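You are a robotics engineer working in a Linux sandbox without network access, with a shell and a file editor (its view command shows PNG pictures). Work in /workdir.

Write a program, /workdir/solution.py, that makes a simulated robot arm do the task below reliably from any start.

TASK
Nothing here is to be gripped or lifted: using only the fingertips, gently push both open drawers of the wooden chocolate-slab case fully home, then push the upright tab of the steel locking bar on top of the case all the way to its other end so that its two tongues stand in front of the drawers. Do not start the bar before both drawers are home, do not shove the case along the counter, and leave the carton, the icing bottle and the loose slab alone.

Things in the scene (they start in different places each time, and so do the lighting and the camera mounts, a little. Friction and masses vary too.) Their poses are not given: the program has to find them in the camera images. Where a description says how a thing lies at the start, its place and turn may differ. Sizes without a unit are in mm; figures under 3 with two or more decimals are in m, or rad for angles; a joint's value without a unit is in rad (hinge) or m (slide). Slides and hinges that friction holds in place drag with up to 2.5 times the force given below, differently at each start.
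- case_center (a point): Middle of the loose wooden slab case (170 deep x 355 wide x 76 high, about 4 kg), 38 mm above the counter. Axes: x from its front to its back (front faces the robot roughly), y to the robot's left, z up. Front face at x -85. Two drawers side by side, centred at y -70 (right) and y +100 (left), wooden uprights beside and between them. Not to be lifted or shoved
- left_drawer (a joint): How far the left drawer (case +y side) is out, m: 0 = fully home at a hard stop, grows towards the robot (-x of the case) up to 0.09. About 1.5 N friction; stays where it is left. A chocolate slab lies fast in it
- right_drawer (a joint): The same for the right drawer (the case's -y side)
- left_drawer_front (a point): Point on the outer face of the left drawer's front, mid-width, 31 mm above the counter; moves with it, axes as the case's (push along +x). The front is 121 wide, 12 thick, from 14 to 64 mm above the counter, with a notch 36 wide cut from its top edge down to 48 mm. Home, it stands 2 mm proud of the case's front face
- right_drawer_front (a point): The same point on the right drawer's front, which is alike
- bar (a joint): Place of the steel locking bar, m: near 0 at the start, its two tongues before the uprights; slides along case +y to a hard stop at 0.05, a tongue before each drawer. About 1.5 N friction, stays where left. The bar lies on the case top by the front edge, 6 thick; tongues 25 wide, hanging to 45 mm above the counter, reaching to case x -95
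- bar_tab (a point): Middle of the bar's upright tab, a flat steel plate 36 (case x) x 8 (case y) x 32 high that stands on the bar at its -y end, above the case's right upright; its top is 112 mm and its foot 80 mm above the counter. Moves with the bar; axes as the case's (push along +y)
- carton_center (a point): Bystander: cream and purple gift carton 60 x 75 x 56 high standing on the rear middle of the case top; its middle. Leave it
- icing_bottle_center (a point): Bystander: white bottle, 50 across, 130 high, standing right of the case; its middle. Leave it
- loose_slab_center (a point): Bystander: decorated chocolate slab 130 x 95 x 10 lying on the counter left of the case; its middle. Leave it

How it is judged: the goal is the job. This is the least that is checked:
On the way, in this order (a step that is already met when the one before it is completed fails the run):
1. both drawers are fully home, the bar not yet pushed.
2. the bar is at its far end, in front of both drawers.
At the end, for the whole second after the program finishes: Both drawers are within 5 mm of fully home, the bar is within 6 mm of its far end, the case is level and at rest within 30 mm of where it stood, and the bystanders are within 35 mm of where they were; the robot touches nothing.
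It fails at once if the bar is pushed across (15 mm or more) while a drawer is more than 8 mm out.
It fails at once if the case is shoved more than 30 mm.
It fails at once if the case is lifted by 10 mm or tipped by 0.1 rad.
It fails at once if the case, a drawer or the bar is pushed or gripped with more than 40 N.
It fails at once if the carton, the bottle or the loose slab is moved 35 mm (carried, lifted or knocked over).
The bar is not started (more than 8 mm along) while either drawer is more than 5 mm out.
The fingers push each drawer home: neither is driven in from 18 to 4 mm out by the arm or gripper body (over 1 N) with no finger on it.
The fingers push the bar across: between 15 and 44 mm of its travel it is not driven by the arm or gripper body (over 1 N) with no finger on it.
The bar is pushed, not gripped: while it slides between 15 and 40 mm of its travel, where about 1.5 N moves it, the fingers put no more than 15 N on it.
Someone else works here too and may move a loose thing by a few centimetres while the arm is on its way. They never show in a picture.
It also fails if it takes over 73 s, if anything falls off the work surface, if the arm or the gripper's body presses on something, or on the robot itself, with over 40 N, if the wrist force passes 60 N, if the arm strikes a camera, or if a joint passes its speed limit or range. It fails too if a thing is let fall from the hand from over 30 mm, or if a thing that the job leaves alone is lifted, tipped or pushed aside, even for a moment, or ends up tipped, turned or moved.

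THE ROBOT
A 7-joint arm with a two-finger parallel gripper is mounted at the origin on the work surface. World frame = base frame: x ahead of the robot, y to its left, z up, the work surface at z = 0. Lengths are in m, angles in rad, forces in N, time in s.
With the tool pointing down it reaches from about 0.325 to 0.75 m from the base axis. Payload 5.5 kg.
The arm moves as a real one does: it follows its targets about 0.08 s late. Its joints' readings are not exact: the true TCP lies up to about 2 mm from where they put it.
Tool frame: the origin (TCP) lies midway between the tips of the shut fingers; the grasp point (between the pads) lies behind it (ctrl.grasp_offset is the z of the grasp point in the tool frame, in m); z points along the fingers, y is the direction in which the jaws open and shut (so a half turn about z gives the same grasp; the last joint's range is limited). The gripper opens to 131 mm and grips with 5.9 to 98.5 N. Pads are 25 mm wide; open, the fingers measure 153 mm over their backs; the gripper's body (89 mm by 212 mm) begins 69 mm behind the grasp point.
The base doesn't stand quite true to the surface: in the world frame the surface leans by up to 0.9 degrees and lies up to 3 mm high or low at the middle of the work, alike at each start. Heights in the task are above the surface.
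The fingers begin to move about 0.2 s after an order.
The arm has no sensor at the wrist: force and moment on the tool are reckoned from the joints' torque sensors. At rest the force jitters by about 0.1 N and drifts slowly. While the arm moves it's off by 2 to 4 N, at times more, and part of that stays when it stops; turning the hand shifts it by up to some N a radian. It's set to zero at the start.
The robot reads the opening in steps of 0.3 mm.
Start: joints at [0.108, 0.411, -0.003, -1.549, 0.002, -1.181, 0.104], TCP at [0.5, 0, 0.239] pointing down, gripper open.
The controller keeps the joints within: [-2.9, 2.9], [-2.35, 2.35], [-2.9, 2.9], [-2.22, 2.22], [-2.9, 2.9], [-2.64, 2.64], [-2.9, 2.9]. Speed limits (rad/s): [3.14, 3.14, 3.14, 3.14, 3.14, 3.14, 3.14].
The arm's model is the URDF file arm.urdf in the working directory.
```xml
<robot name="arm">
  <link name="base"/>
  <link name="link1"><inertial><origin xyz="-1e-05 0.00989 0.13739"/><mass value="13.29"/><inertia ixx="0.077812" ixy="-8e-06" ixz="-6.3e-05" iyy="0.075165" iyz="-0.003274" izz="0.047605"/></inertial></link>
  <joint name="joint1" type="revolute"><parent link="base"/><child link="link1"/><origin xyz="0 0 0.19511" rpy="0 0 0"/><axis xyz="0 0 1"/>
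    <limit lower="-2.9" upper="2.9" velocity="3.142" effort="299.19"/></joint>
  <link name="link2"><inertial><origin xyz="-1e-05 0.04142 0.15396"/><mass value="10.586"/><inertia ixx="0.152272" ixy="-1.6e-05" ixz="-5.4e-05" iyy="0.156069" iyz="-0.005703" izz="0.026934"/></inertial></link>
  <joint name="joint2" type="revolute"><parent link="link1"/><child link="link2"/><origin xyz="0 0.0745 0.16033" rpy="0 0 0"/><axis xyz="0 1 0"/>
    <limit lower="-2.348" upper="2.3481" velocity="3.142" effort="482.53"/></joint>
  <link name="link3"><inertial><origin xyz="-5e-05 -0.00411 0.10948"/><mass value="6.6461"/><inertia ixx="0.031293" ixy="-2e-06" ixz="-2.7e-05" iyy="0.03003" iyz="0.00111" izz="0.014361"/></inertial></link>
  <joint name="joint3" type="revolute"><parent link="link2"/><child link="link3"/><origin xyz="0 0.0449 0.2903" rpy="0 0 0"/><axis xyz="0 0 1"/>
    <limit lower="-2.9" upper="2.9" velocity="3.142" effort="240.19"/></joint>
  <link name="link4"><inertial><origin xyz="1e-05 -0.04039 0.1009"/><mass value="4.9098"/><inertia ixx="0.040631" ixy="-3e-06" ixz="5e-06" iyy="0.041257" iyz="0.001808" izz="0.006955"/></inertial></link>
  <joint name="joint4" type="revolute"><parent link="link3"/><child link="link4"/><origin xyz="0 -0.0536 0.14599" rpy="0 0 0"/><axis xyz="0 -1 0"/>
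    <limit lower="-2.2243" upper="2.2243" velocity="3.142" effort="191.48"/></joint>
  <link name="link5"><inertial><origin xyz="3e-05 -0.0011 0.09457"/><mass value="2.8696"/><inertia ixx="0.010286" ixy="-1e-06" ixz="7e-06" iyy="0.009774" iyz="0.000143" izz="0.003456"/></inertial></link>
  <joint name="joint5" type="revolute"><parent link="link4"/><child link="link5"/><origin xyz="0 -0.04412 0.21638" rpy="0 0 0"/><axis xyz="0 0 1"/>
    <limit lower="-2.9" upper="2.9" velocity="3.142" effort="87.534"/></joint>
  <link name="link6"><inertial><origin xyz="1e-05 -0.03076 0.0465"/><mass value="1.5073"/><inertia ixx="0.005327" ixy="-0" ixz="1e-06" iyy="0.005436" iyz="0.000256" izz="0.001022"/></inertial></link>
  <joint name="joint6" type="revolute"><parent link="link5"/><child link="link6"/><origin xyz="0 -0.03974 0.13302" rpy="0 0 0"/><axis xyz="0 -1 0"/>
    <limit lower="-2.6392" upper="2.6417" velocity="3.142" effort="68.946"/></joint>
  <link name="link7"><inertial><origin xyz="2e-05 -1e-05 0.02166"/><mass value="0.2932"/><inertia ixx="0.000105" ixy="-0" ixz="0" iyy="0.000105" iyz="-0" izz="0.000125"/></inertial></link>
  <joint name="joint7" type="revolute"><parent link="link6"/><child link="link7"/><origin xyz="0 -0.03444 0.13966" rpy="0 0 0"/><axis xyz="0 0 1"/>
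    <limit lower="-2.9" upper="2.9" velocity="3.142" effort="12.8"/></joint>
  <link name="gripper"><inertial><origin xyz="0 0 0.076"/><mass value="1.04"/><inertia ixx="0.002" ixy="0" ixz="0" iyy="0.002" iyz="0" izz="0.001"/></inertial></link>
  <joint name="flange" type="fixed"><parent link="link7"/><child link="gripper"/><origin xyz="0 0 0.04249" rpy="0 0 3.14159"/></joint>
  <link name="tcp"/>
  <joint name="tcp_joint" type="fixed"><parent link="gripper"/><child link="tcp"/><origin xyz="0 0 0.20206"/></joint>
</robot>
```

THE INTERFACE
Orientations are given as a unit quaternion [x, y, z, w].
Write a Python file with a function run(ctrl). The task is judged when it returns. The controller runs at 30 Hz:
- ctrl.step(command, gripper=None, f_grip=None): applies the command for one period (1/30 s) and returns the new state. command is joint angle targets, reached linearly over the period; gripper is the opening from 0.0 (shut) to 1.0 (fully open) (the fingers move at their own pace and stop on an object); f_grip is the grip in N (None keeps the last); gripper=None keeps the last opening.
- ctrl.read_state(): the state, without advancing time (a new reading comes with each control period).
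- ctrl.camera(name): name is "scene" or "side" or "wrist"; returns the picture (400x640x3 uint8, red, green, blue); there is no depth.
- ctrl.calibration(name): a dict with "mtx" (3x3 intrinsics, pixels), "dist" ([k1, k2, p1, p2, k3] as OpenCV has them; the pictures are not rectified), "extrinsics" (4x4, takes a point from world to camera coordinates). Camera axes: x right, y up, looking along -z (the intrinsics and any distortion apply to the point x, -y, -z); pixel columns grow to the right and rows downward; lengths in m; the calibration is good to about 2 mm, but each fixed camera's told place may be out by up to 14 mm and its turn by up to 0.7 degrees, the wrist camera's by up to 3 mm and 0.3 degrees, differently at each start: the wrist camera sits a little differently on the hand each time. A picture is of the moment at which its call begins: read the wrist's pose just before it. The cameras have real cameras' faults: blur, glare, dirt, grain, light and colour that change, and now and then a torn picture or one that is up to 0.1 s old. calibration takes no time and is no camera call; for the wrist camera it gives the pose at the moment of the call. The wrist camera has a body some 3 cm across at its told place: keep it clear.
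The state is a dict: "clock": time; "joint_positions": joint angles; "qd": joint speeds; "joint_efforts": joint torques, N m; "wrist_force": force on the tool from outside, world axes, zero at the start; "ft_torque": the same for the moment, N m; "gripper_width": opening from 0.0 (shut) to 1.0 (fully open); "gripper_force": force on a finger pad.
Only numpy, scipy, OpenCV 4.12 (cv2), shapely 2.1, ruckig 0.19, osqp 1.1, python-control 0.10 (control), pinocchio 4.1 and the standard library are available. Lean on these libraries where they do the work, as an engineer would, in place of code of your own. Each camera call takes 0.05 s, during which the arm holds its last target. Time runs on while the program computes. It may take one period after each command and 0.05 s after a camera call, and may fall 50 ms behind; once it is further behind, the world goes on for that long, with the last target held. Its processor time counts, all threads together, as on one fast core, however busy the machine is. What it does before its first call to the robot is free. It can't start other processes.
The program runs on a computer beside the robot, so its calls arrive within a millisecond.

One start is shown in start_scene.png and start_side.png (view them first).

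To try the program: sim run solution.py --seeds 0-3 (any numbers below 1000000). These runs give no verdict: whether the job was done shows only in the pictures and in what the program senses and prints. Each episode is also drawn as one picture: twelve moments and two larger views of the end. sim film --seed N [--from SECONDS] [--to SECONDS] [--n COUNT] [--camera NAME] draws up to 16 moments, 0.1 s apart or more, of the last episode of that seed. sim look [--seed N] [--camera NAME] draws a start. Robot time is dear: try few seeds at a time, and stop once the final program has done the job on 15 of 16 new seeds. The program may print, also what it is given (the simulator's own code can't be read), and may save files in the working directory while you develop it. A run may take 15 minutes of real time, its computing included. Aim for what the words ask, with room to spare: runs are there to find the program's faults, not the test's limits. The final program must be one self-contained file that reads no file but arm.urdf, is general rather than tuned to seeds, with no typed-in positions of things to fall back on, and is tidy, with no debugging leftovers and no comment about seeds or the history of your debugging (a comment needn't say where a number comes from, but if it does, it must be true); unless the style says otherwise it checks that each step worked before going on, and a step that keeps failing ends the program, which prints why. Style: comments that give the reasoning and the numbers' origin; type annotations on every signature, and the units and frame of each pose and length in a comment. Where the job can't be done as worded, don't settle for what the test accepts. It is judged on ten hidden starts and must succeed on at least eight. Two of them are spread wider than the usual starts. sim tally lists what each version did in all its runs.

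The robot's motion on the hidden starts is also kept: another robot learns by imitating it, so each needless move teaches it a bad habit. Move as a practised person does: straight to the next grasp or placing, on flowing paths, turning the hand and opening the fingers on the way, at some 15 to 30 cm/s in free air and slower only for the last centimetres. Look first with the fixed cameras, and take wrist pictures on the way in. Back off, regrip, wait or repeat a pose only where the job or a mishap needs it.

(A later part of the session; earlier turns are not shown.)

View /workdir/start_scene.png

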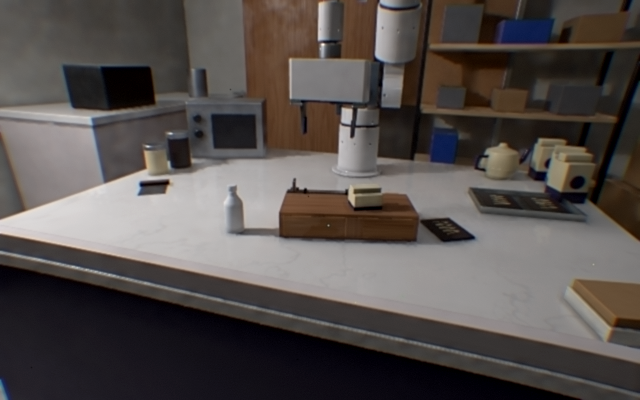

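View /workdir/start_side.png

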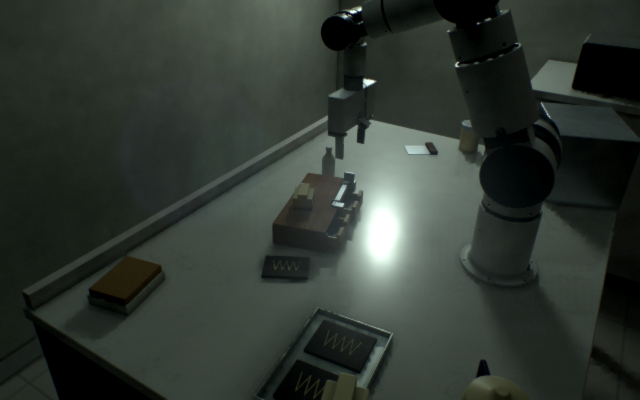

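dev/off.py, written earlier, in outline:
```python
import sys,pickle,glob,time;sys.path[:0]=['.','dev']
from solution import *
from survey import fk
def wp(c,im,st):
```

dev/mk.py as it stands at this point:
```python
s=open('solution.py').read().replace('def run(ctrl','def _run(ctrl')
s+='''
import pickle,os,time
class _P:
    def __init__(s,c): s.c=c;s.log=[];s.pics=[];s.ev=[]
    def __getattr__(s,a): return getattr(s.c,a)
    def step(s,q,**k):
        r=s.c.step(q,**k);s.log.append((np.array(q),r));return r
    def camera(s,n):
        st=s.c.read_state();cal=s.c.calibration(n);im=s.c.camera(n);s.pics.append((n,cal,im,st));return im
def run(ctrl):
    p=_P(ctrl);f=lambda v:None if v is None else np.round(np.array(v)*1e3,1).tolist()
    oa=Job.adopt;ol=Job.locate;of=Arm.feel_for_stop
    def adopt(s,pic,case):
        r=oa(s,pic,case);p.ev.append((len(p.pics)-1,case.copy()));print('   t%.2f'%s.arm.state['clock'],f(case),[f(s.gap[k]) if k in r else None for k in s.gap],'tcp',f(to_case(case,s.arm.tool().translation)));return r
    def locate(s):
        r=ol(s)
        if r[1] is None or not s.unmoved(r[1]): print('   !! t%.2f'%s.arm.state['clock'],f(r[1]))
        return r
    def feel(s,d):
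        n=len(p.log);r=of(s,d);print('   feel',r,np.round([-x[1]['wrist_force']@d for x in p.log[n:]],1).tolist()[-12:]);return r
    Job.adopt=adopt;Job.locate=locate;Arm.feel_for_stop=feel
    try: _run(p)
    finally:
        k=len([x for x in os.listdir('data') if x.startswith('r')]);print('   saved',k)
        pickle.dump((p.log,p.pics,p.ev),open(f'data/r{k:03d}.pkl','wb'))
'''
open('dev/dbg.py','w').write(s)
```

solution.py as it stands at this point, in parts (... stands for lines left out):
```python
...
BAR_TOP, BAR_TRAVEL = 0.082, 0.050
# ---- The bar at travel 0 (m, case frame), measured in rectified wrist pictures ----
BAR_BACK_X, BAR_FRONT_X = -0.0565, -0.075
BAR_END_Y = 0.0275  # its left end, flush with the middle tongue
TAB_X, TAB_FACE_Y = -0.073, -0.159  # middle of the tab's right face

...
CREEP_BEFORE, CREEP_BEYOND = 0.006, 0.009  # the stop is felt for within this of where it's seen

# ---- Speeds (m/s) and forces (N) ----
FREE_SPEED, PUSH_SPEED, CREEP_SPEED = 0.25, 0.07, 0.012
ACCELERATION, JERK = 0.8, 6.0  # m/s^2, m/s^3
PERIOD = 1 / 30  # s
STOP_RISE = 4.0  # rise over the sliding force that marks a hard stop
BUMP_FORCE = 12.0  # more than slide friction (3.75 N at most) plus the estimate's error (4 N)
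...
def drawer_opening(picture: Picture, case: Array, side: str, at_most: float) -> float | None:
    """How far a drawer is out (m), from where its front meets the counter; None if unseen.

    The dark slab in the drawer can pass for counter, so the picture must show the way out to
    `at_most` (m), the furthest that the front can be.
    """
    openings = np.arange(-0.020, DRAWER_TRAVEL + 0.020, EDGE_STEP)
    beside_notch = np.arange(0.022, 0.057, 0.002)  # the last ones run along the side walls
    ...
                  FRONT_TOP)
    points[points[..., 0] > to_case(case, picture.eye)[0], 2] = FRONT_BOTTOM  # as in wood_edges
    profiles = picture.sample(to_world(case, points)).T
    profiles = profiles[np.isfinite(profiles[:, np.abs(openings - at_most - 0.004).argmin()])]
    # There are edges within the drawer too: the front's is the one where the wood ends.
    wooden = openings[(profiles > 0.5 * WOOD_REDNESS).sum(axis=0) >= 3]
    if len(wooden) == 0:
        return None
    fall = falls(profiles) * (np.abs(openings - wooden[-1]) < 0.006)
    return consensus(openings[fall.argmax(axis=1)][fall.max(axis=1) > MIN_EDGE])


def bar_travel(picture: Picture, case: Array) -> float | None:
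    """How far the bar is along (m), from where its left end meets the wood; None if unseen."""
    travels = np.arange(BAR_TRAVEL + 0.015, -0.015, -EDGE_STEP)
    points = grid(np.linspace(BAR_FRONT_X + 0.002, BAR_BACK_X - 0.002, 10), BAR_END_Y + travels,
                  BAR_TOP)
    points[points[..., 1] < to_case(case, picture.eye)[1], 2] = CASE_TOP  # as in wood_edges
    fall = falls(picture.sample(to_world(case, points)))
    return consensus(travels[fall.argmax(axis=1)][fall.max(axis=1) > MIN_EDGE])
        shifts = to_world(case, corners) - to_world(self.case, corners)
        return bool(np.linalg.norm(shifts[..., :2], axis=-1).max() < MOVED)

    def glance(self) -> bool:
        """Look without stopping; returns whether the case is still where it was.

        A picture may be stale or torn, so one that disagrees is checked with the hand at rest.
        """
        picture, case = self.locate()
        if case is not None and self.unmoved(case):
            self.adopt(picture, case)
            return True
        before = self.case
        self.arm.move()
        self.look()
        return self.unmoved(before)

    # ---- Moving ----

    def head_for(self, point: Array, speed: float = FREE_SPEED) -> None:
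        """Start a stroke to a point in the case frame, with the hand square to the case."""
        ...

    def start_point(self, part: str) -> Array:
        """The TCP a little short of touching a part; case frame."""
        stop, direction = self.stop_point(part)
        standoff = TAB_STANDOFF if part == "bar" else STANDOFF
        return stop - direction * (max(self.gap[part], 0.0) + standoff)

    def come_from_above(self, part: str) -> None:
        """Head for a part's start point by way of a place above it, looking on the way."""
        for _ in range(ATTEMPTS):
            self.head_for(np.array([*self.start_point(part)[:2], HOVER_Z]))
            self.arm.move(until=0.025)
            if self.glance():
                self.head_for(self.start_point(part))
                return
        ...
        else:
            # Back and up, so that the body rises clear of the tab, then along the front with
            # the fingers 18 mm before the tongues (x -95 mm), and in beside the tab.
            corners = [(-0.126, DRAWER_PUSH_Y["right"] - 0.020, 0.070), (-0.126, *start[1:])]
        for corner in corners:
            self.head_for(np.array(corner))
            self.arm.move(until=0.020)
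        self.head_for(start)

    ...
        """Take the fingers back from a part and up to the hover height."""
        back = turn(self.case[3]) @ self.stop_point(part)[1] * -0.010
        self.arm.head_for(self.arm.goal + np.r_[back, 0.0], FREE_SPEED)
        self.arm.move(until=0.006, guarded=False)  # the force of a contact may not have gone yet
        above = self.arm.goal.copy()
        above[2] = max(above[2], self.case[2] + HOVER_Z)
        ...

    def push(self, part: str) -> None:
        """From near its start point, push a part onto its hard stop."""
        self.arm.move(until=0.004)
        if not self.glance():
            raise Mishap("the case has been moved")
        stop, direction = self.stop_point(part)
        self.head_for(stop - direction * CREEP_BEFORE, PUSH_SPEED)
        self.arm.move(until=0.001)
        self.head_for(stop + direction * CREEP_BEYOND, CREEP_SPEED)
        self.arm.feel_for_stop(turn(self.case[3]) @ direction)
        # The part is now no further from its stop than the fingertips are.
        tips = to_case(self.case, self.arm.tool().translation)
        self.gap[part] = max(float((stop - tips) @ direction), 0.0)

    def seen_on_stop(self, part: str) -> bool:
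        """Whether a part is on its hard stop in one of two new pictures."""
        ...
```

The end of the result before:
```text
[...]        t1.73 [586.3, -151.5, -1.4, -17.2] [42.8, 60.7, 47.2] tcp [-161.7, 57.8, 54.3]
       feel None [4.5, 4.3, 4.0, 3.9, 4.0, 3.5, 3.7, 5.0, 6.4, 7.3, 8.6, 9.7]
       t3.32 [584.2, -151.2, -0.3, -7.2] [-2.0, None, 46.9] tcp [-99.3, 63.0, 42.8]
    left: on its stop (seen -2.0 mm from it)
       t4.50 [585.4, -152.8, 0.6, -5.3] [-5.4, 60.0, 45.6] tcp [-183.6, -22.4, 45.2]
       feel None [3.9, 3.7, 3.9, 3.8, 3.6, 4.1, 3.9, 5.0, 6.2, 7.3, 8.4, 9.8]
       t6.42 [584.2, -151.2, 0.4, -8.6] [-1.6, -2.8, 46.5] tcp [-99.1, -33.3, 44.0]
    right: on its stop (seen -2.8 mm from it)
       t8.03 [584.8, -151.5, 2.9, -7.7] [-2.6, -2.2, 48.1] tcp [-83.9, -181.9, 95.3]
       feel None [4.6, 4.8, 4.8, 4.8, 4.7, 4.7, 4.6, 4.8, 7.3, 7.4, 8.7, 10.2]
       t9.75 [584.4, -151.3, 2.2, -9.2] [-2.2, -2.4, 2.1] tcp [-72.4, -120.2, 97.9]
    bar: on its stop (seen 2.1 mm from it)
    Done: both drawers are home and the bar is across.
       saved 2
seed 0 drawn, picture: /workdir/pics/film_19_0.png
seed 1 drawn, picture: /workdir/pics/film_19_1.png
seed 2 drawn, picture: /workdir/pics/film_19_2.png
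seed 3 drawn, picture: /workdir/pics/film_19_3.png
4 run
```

```bash
cd /workdir; cat > dev/pl.py <<'E'
import sys;sys.path[:0]=['.','dev']
from off import *
rows=[]
for k in map(int,sys.argv[1:]):
    log,pics,ev=pickle.load(open(f'data/r{k:03d}.pkl','rb'));c=ev[-1][1]
    t=np.array([s['clock'] for q,s in log]);P=to_case(c,np.array([fk(s['joint_positions']).translation for q,s in log]));F=np.array([s['wrist_force'] for q,s in log])
    v=np.linalg.norm(np.diff(P,axis=0),axis=1)/np.diff(t);im=np.full((400,1800,3),255,'u1')
    L=lambda x,y,col:cv2.polylines(im,[np.c_[x,y].astype('i')],False,col,1,cv2.LINE_AA)
    L(t[1:]*85,390-v*1200,(200,0,0));L(t*85,390-np.linalg.norm(F,axis=1)*12,(0,0,200))
    for y in(.1,.2,.3):L([0,1100],[390-y*1200]*2,(200,200,200))
    for p in pics:L([p[3]['clock']*85]*2,[0,20],(0,150,0))
    L(1300-P[:,1]*1000,100-P[:,0]*1000,(0,0,0));L(1300-np.array([177,177,-177,-177]),100+np.array([0,85,85,0]),(0,100,200))
    L(1790+P[:,0]*1000,390-P[:,2]*1000,(0,0,0));L([1705,1705,1790],[390,314,314],(0,100,200));rows.append(im)
cv2.imwrite('pics/a.png',np.vstack(rows))
E
python3 dev/pl.py 4 5
```

View /workdir/pics/a.png

View /workdir/pics/film_19_1.png

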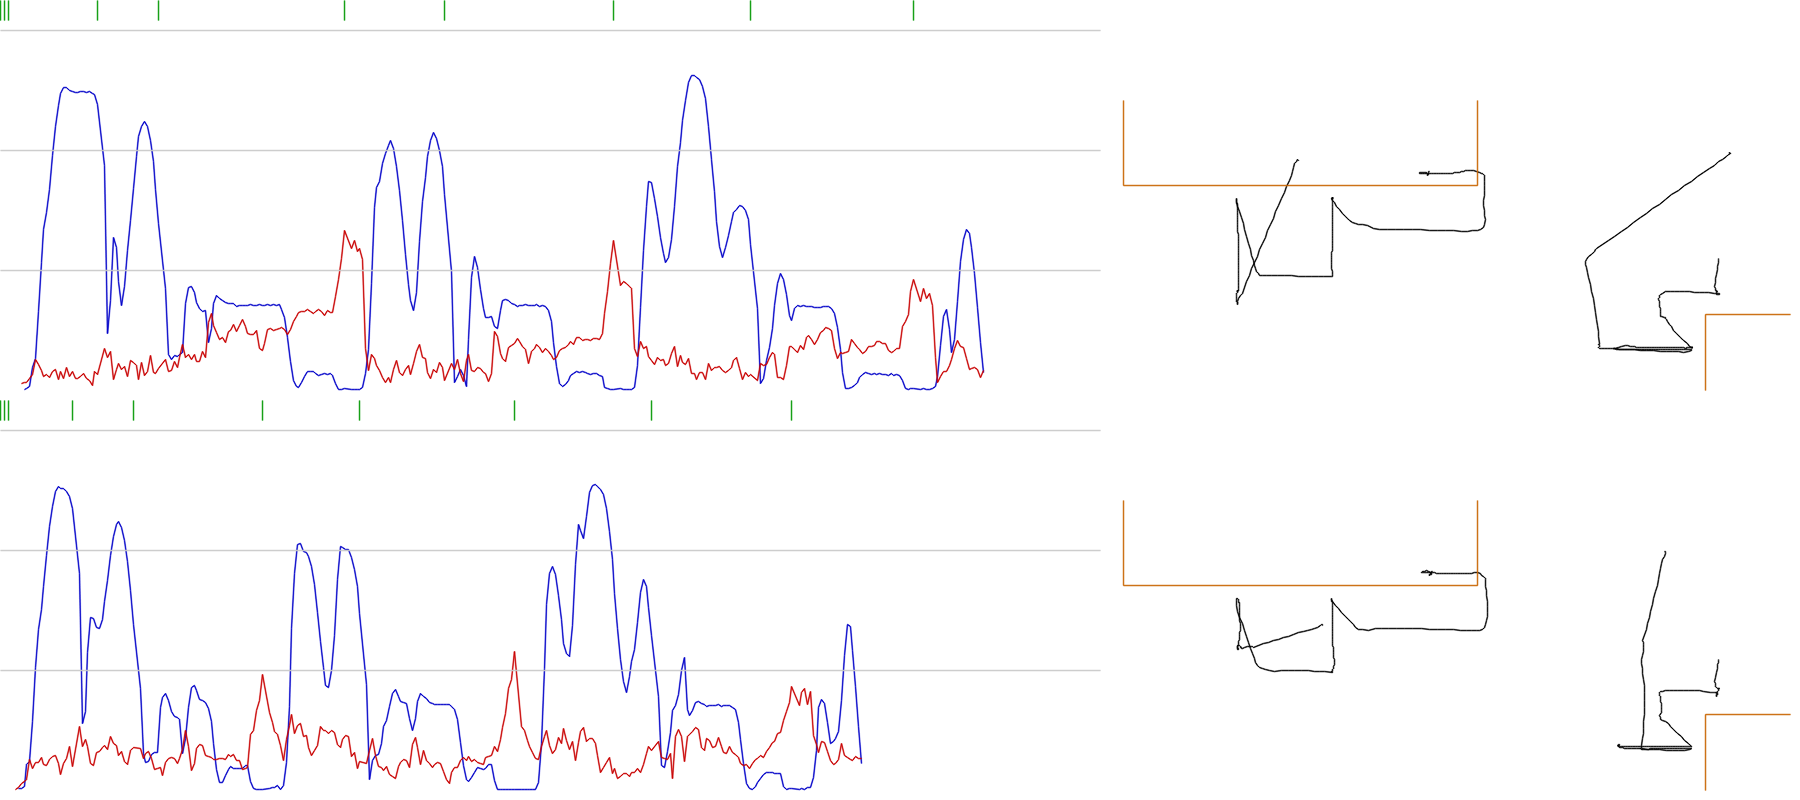

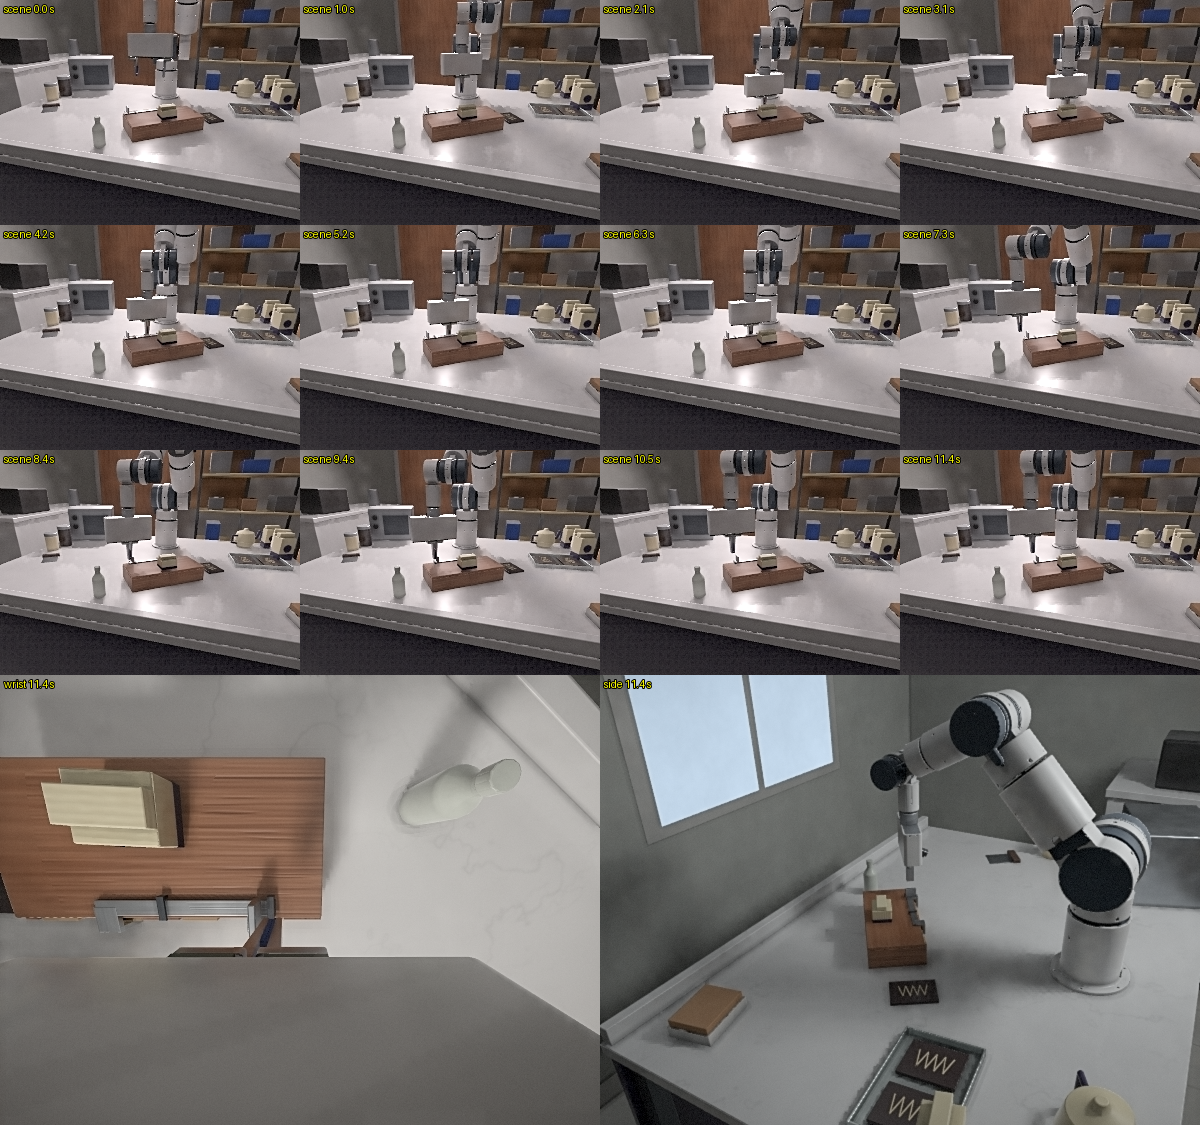

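```bash
cd /workdir; python3 - <<'E'
s=open('solution.py').read()
def R(a,b):
    global s
    assert a in s,a
    s=s.replace(a,b)
R('''    The dark slab in the drawer can pass for counter, so the picture must show the way out to
    `at_most` (m), the furthest that the front can be.
''','''    The dark slab in the drawer can pass for counter, so the picture must show 25 mm free of
    wood before the front, or else the way out to `at_most` (m), the furthest the front can be.
''')
R('''    profiles = profiles[np.isfinite(profiles[:, np.abs(openings - at_most - 0.004).argmin()])]
''','')
R('''    fall = falls(profiles) * (np''','''    shown_to = np.abs(openings - min(wooden[-1] + 0.025, at_most + 0.004)).argmin()
    fall = falls(profiles) * np.isfinite(profiles[:, [shown_to]])
    fall *= (np''')
R("fall *= (np.abs(openings - wooden[-1]) < 0.006)","fall *= np.abs(openings - wooden[-1]) < 0.006")
R('''    points = grid(np.linspace(BAR_FRONT_X + 0.002, BAR_BACK_X - 0.002, 10), BAR_END_Y + travels,
                  BAR_TOP)
''','''    over_wood = np.linspace(-0.078, -0.067, 10)  # x where the tongue lies on the case's top
    points = grid(over_wood, BAR_END_Y + travels, BAR_TOP)
''')
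R("from where its left end meets the wood","from its middle tongue's left edge")
R("# its left end, flush with the middle tongue","# its left end: the middle tongue's left edge")
a=s.index('    def glance');b=s.index('    # ---- Moving')
s=s[:a]+'''    def glance(self) -> bool:
        """Look on the move; returns whether the case is still where it was, and halts if not.

        A picture may be stale or torn, so it takes three that disagree. By then the arm,
        which holds its target during a picture, has come to rest.
        """
        for _ in range(3):
            picture, case = self.locate()
            if case is not None and self.unmoved(case):
                self.adopt(picture, case)
                return True
        self.arm.halt()
        self.look()
        return False

'''+s[b:]
R("self.arm.move(until=0.025)","self.arm.move(until=BLEND)")
R("self.arm.move(until=0.020)","self.arm.move(until=BLEND)")
R("(-0.126, DRAWER_PUSH_Y[\"right\"] - 0.020, 0.070)","(-0.126, DRAWER_PUSH_Y[\"right\"] - 0.030, 0.075)")
R('''        self.arm.move(until=0.004)
        if not self.glance():
            raise Mishap("the case has been moved")
        stop, direction = self.stop_point(part)
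        self.head_for(stop - direction * CREEP_BEFORE, PUSH_SPEED)
        self.arm.move(until=0.001)
''','''        stop, direction = self.stop_point(part)
        # The last 20 mm of the approach are over before the push has crossed the standoff.
        self.arm.move(until=0.020)
        self.head_for(stop - direction * CREEP_BEFORE, PUSH_SPEED)
        self.arm.move(until=max(self.gap[part], 0.0) + 0.008 - CREEP_BEFORE)  # 8 mm from contact
        if not self.glance():
            raise Mishap("the case has been moved")
        self.head_for(stop - direction * CREEP_BEFORE, PUSH_SPEED)  # takes up what was just seen
        self.arm.move(until=0.002)
''')
R("* -0.010\n","* -0.012\n");R("until=0.006, guarded","until=0.010, guarded")
R("0.25, 0.07, 0.012","0.25, 0.08, 0.012")
R("PERIOD = 1 / 30","BLEND = 0.045  # m before a corner at which the next stroke begins: about the braking distance\nPERIOD = 1 / 30")
open('solution.py','w').write(s)
E
cat > dev/clr.py <<'E'
import sys;sys.path[:0]=['.','dev']
from off import *
import solution
def dist(a,b): return np.linalg.norm(np.maximum(0,np.maximum(a[0]-b[1],b[0]-a[1])),axis=-1)
for k in map(int,sys.argv[1:]):
    log,pics,ev=pickle.load(open(f'data/r{k:03d}.pkl','rb'));c=ev[-1][1]
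    P=to_case(c,np.array([fk(s['joint_positions']).translation for q,s in log]))*1e3
    i,c2=ev[2];w=wp(*pics[i][1:]);w.balance(to_world(c,grid(np.arange(-.25,.15,.01),np.arange(-.35,.35,.01),.076)));dR=drawer_opening(w,c2,'right',.09)
    fin=(P+[-12.5,-11,0],P+[12.5,11,80]);body=(P+[-44.5,-106,80],P+[44.5,106,200]);A=np.array
    tab=(A([-91,-159,80]),A([-55,-151,112]));low=P[:,2]<60;n=np.argmax(P[:,1]<-170)
    m=np.arange(len(P))>np.argmax(low);m1=m&(P[:,1]>-10)&(np.arange(len(P))<n);m2=m&(np.arange(len(P))<=n)
    print(k,'body-tab %.0f'%dist(body,tab)[m].min(),'fing-tab %.0f'%dist(fin,tab)[m&(P[:,0]<-100)].min(),'fing-tongue %.0f'%min(dist(fin,(A([-95,y-12,45]),A([-65,y+16,82])))[m2].min() for y in(15,-155)),
      'fing-Rdrawer',None if dR is None else round(dist(fin,(A([-87-dR*1e3,-130,14]),A([-85,-9.5,64])))[m1].min()),'ymin %.0f'%P[:,1].min(),'q4 %.2f %.2f'%(min(q[3] for q,s in log),max(q[3] for q,s in log)))
E
python3 dev/off.py | cut -c50-; python3 dev/mk.py; sim run dev/dbg.py --seeds 4-7; python3 dev/pl.py 6 7 8 9; python3 dev/clr.py 6 7 8 9
```

View /workdir/pics/a.png

```text
9.8] [560.8  -3.2  -0.5 -60.7] [None, None] 1.5 [0.079 0.009 0.011]
8.3] [592.7  93.2  -2.4 616. ] [np.float64(33.8), np.float64(48.0)] 2.2 [0.07  0.009 0.01 ]
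9.6] [632.7  63.3  -2.  167.1] [np.float64(78.3), np.float64(62.7)] 3.1 [0.074 0.01  0.01 ]
 0.] [ 584.9 -151.5   -2.    -9.8] [np.float64(41.2), np.float64(59.7)] 2.8 [0.068 0.009 0.009]
 0.  -209.4] [ 668.4    1.5   -3.9 -214.4] [np.float64(78.8), np.float64(75.9)] 1.1 [0.071 0.009 0.009]
 0.  -279.3] [ 600.3  148.3   -1.6 -299.9] [np.float64(46.2), np.float64(50.8)] 4.6 [0.068 0.009 0.009]
 0.  -209.4] [ 550.3 -109.8   -1.9 -211.8] [np.float64(30.0), None] 4.6 [0.073 0.008 0.009]
 0.  -628.3] [ 639.1    6.6   -2.  -626.1] [np.float64(81.3), np.float64(69.2)] 4.6 [0.072 0.009 0.009]
9.6] [605.5 126.6  -2.  154.2] [np.float64(38.7), np.float64(57.9)] 5.0 [0.073 0.009 0.009]
4.3  51.9  -0.4 -34.6] [np.float64(42.6), np.float64(64.0)] 2.8 [0.069 0.009 0.01 ]
  0.  -418.9] [ 665.2 -104.6   -4.8 -418.4] [np.float64(35.6), np.float64(69.2)] 0.5 [0.075 0.008 0.009]
  0.  -418.9] [ 580.9   17.2   -3.1 -412.8] [np.float64(61.6), np.float64(52.9)] 6.0 [0.075 0.009 0.01 ]
4] [np.float64(41.5), np.float64(63.5)] 2.6
3] [np.float64(42.0), np.float64(63.8)] 2.0
7] [np.float64(42.5), np.float64(63.8)] 3.4
1] [np.float64(41.3), np.float64(63.8)] 3.7
2] [np.float64(40.8), np.float64(65.6)] -0.5
1] [np.float64(41.6), np.float64(63.7)] 3.4
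seed 4: ran (14.38 s)
  peaks (forces smoothed over 0.04 s; joint_speed as a share of its limit): {'wrist_N': 12.55, 'joint_speed': 0.21}
  printed:
       t0.10 [668.3, 1.5, -3.8, -213.8] [78.7, 75.9, 48.7] tcp [-164.4, -36.2, 242.1]
       t0.82 [669.1, 1.8, -5.4, -217.8] [79.8, 76.4, 49.1] tcp [-184.2, 25.8, 179.1]
       t1.70 [667.0, -1.4, 0.0, -206.3] [75.6, 74.2, 46.5] tcp [-191.4, 69.1, 39.0]
       feel None [1.8, 1.5, 1.6, 1.4, 1.1, 0.8, 0.7, 2.4, 3.6, 4.9, 6.7, 8.3]
       t3.55 [667.0, 1.1, -3.3, -211.0] [None, None, 50.0] tcp [-99.5, 61.2, 46.9]
       t3.60 [667.0, 1.2, -3.3, -210.7] [None, None, 50.0] tcp [-99.5, 61.1, 47.0]
    left, attempt 1: it isn't seen on its stop
       t4.58 [668.4, 0.7, -3.7, -214.9] [None, None, 49.2] tcp [-113.2, 60.2, 130.4]
       t4.63 [668.5, 0.7, -3.8, -214.9] [None, None, 49.1] tcp [-113.7, 60.2, 130.2]
       t4.68 [668.4, 0.7, -3.7, -215.2] [None, None, 49.1] tcp [-113.9, 60.2, 130.2]
       t5.60 [667.9, 1.0, -3.2, -212.3] [None, None, 50.0] tcp [-110.3, 61.6, 44.2]
       feel None [0.2, 0.1, 0.0, -0.1, 0.1, -0.1, -0.3, 0.6, 2.2, 3.8, 5.3, 7.4]
       t6.35 [667.4, 1.1, -3.3, -211.4] [None, None, 50.0] tcp [-99.9, 61.9, 44.0]
       t6.40 [667.3, 1.2, -3.3, -210.7] [None, None, 50.0] tcp [-99.8, 62.0, 43.9]
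    left, attempt 2: it isn't seen on its stop
       t7.42 [668.2, 0.8, -3.7, -215.4] [None, None, 49.1] tcp [-113.4, 61.1, 130.5]
       t7.47 [668.4, 0.7, -3.8, -214.9] [None, None, 49.1] tcp [-114.1, 61.1, 130.3]
       t7.52 [668.4, 0.7, -3.7, -215.7] [None, None, 49.1] tcp [-113.9, 61.0, 130.5]
       t8.43 [667.8, 1.0, -3.3, -211.9] [None, None, 49.9] tcp [-110.6, 61.8, 44.2]
       feel None [-0.9, -0.6, -1.0, -0.8, -0.8, -0.9, -0.8, -0.5, 1.4, 2.6, 4.3, 6.6]
       t9.18 [667.3, 1.2, -3.3, -210.8] [None, None, 50.0] tcp [-99.8, 62.0, 43.9]
       t9.23 [667.3, 1.2, -3.3, -210.7] [None, None, 50.0] tcp [-99.8, 62.0, 43.9]
    left, attempt 3: it isn't seen on its stop
       t10.25 [668.2, 0.8, -3.7, -215.6] [None, None, 49.1] tcp [-113.6, 61.2, 130.5]
       t10.30 [668.5, 0.7, -3.8, -214.3] [None, None, 49.1] tcp [-114.3, 61.3, 130.3]
       t10.35 [668.5, 0.7, -3.7, -215.6] [None, None, 49.1] tcp [-114.3, 61.1, 130.5]
       t11.27 [667.9, 0.9, -3.3, -212.6] [None, None, 50.0] tcp [-110.7, 61.9, 44.1]
       feel None [-0.3, -0.2, -0.7, -0.6, -0.6, -0.9, -0.8, 1.1, 1.9, 3.4, 5.1, 6.9]
       t12.02 [667.4, 1.1, -3.3, -211.2] [None, None, 49.9] tcp [-99.9, 62.0, 44.0]
       t12.07 [667.3, 1.2, -3.3, -210.4] [None, None, 49.9] tcp [-99.8, 62.0, 43.9]
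    left, attempt 4: it isn't seen on its stop
    Stopped: the push 'left' failed 4 times.
       saved 9
seed 5: ran (13.85 s)
  peaks (forces smoothed over 0.04 s; joint_speed as a share of its limit): {'wrist_N': 10.52, 'joint_speed': 0.23}
  printed:
       t0.10 [600.2, 148.3, -1.5, -299.6] [46.1, 50.9, 45.5] tcp [-52.3, -170.3, 239.7]
       t1.35 [599.3, 148.3, -3.4, -295.6] [45.7, 51.8, 45.3] tcp [-144.9, 18.7, 156.2]
       t2.23 [600.2, 147.7, -3.0, -297.3] [None, 52.6, 47.4] tcp [-161.0, 62.3, 43.9]
       feel None [0.7, 1.2, 1.5, 1.7, 2.2, 2.0, 2.2, 1.6, 2.1, 4.9, 6.3, 7.8]
       t3.35 [597.8, 148.1, -2.3, -290.5] [None, None, 46.4] tcp [-100.5, 62.8, 42.7]
       t3.40 [597.9, 148.0, -2.2, -291.0] [None, None, 46.4] tcp [-100.6, 62.7, 42.8]
    left, attempt 1: it isn't seen on its stop
       t4.42 [599.4, 147.1, -2.5, -300.4] [None, 51.8, 45.6] tcp [-115.1, 61.8, 130.1]
       t4.47 [599.5, 147.1, -2.7, -300.1] [None, 52.2, 45.7] tcp [-115.6, 61.7, 130.0]
       t4.52 [599.7, 147.1, -2.5, -301.2] [None, 52.2, 46.0] tcp [-115.8, 61.5, 130.1]
       t5.40 [599.2, 147.6, -2.3, -292.4] [None, None, 46.1] tcp [-117.2, 62.1, 43.7]
       feel None [-2.8, -2.6, -2.9, -2.7, -2.5, -2.8, -2.3, -2.2, -2.1, 0.8, 1.9, 3.2]
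       t6.05 [597.9, 148.0, -2.3, -291.7] [None, None, 46.5] tcp [-100.7, 62.0, 44.0]
       t6.10 [598.0, 148.0, -2.2, -291.4] [None, None, 46.3] tcp [-100.8, 62.1, 43.9]
    left, attempt 2: it isn't seen on its stop
       t7.12 [599.5, 147.1, -2.5, -300.1] [None, 52.2, 46.0] tcp [-115.3, 61.0, 130.3]
       t7.17 [599.5, 147.1, -2.6, -299.9] [None, 52.0, 46.0] tcp [-115.6, 60.9, 130.1]
       t7.22 [599.6, 147.1, -2.5, -300.1] [None, 52.2, 46.0] tcp [-115.5, 60.7, 130.3]
       t8.10 [599.1, 147.5, -2.2, -293.7] [None, None, 46.0] tcp [-116.3, 61.9, 43.4]
       feel None [-0.8, -0.8, -0.7, -0.9, -1.2, -1.1, -1.2, -0.5, 1.7, 2.7, 4.3, 6.8]
       t8.75 [597.7, 148.0, -2.3, -293.2] [None, None, 46.5] tcp [-100.6, 62.1, 44.0]
       t8.80 [597.8, 148.0, -2.3, -292.9] [None, None, 46.5] tcp [-100.6, 62.1, 44.0]
    left, attempt 3: it isn't seen on its stop
       t9.82 [599.4, 147.1, -2.5, -300.0] [None, 51.8, 45.9] tcp [-115.4, 61.2, 130.1]
       t9.87 [599.6, 147.0, -2.6, -300.8] [None, 52.0, 46.0] tcp [-115.9, 60.9, 130.0]
       t9.92 [599.6, 147.1, -2.5, -300.8] [None, 52.0, 46.0] tcp [-115.8, 60.8, 130.2]
       t10.80 [599.2, 147.5, -2.3, -293.8] [None, None, 46.4] tcp [-116.3, 62.1, 43.5]
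       feel None [-1.2, -1.1, -1.5, -1.8, -1.8, -1.5, -2.0, -0.5, 1.3, 2.2, 4.1, 6.5]
       t11.48 [597.8, 148.0, -2.3, -293.0] [None, None, 46.5] tcp [-100.6, 62.1, 44.0]
       t11.53 [597.8, 148.0, -2.3, -293.3] [None, None, 46.5] tcp [-100.7, 62.0, 44.0]
    left, attempt 4: it isn't seen on its stop
    Stopped: the push 'left' failed 4 times.
       saved 8
seed 6: ran (10.03 s)
  peaks (forces smoothed over 0.04 s; joint_speed as a share of its limit): {'wrist_N': 13.26, 'joint_speed': 0.22}
  printed:
       t0.10 [550.2, -109.8, -1.9, -211.3] [30.0, None, 45.6] tcp [-72.4, 97.8, 240.2]
       t0.78 [549.6, -110.3, -2.2, -211.8] [28.5, 36.9, 44.5] tcp [-117.8, 77.7, 175.2]
       t1.67 [551.6, -109.6, -0.1, -210.6] [29.0, 37.4, 45.7] tcp [-143.2, 61.7, 43.1]
       feel None [5.9, 6.0, 5.8, 5.5, 4.7, 4.8, 4.3, 7.0, 8.1, 9.2, 10.5, 11.8]
       t2.75 [549.7, -109.3, 0.0, -210.8] [-1.9, None, 44.1] tcp [-99.3, 61.8, 43.8]
    left: on its stop (seen -1.9 mm from it)
       t3.90 [551.7, -108.9, 1.1, -211.1] [0.3, 36.9, 45.5] tcp [-150.4, -32.9, 44.4]
       feel None [4.3, 4.6, 4.6, 4.7, 4.6, 5.0, 4.8, 4.8, 6.6, 8.2, 8.9, 10.2]
       t5.08 [549.7, -108.6, 1.3, -207.6] [-2.7, -1.5, 45.6] tcp [-99.2, -31.3, 43.6]
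    right: on its stop (seen -1.5 mm from it)
       t6.47 [549.9, -110.1, 2.2, -214.1] [-1.6, -1.2, 44.6] tcp [-76.9, -180.7, 97.7]
       feel None [5.5, 5.3, 5.0, 4.8, 4.8, 4.6, 4.7, 5.5, 7.3, 7.9, 9.6, 10.6]
       t7.98 [550.1, -109.2, 2.4, -215.6] [-1.3, -1.2, 0.8] tcp [-73.2, -119.6, 96.8]
    bar: on its stop (seen 0.8 mm from it)
    Done: both drawers are home and the bar is across.
       saved 6
seed 7: ran (11.2 s, 0.07 s of it while the program computed)
  peaks (forces smoothed over 0.04 s; joint_speed as a share of its limit): {'wrist_N': 10.01, 'joint_speed': 0.36}
  printed:
       t0.10 [639.1, 6.6, -2.0, -625.7] [81.3, 69.6, 45.4] tcp [-109.5, -86.0, 240.3]
       t1.12 [640.8, 5.4, -2.3, -628.6] [82.1, 70.8, 45.2] tcp [-180.9, 24.4, 162.3]
       t2.00 [642.3, 5.2, -1.7, -632.3] [82.9, 70.2, 47.7] tcp [-198.3, 60.8, 43.8]
       feel None [1.3, 1.7, 1.9, 2.2, 2.3, 2.1, 2.2, 2.0, 1.9, 4.1, 6.2, 7.6]
       t3.58 [640.3, 5.9, -0.5, -629.0] [-1.1, None, 47.1] tcp [-100.3, 62.2, 42.3]
    left: on its stop (seen -1.1 mm from it)
       t4.87 [640.7, 5.3, 0.0, -625.9] [0.2, 68.7, 46.3] tcp [-183.5, -32.2, 43.3]
       feel None [3.2, 3.0, 3.2, 3.5, 3.4, 3.2, 3.3, 3.4, 3.2, 6.6, 7.3, 9.0]
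       t6.45 [639.9, 6.5, 0.1, -627.3] [-1.2, -1.2, 46.7] tcp [-99.5, -33.1, 43.5]
    right: on its stop (seen -1.2 mm from it)
       t7.83 [640.3, 7.1, 1.0, -627.9] [-1.7, -0.5, 47.6] tcp [-74.2, -180.7, 98.6]
       feel None [5.8, 5.6, 5.6, 5.8, 5.3, 5.8, 7.1, 7.5, 8.9, 9.6, 10.6, 11.7]
       t9.15 [639.6, 6.3, 0.6, -628.5] [-0.9, -1.2, -0.2] tcp [-73.0, -121.0, 97.2]
    bar: on its stop (seen -0.2 mm from it)
    Done: both drawers are home and the bar is across.
       saved 7
seed 4 drawn, picture: /workdir/pics/film_23_4.png
seed 5 drawn, picture: /workdir/pics/film_23_5.png
seed 6 drawn, picture: /workdir/pics/film_23_6.png
seed 7 drawn, picture: /workdir/pics/film_23_7.png
4 run
6 body-tab 16 fing-tab 13 fing-tongue 17 fing-Rdrawer None ymin -183 q4 -2.06 -1.55
7 body-tab 14 fing-tab 12 fing-tongue 17 fing-Rdrawer 22 ymin -182 q4 -1.88 -1.38
Traceback (most recent call last):
  File "/workdir/dev/clr.py", line 12, in <module>
    print(k,'body-tab %.0f'%dist(body,tab)[m].min(),'fing-tab %.0f'%dist(fin,tab)[m&(P[:,0]<-100)].min(),'fing-tongue %.0f'%min(dist(fin,(A([-95,y-12,45]),A([-65,y+16,82])))[m2].min() for y in(15,-155)),
                                                                                                                            ~~~^^^^^^^^^^^^^^^^^^^^^^^^^^^^^^^^^^^^^^^^^^^^^^^^^^^^^^^^^^^^^^^^^^^^^^^^^^^
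  File "/workdir/dev/clr.py", line 12, in <genexpr>
    print(k,'body-tab %.0f'%dist(body,tab)[m].min(),'fing-tab %.0f'%dist(fin,tab)[m&(P[:,0]<-100)].min(),'fing-tongue %.0f'%min(dist(fin,(A([-95,y-12,45]),A([-65,y+16,82])))[m2].min() for y in(15,-155)),
                                                                                                                                ~~~~~~~~~~~~~~~~~~~~~~~~~~~~~~~~~~~~~~~~~~~~~~~~~~~~~^^
ValueError: zero-size array to reduction operation minimum which has no identity
```

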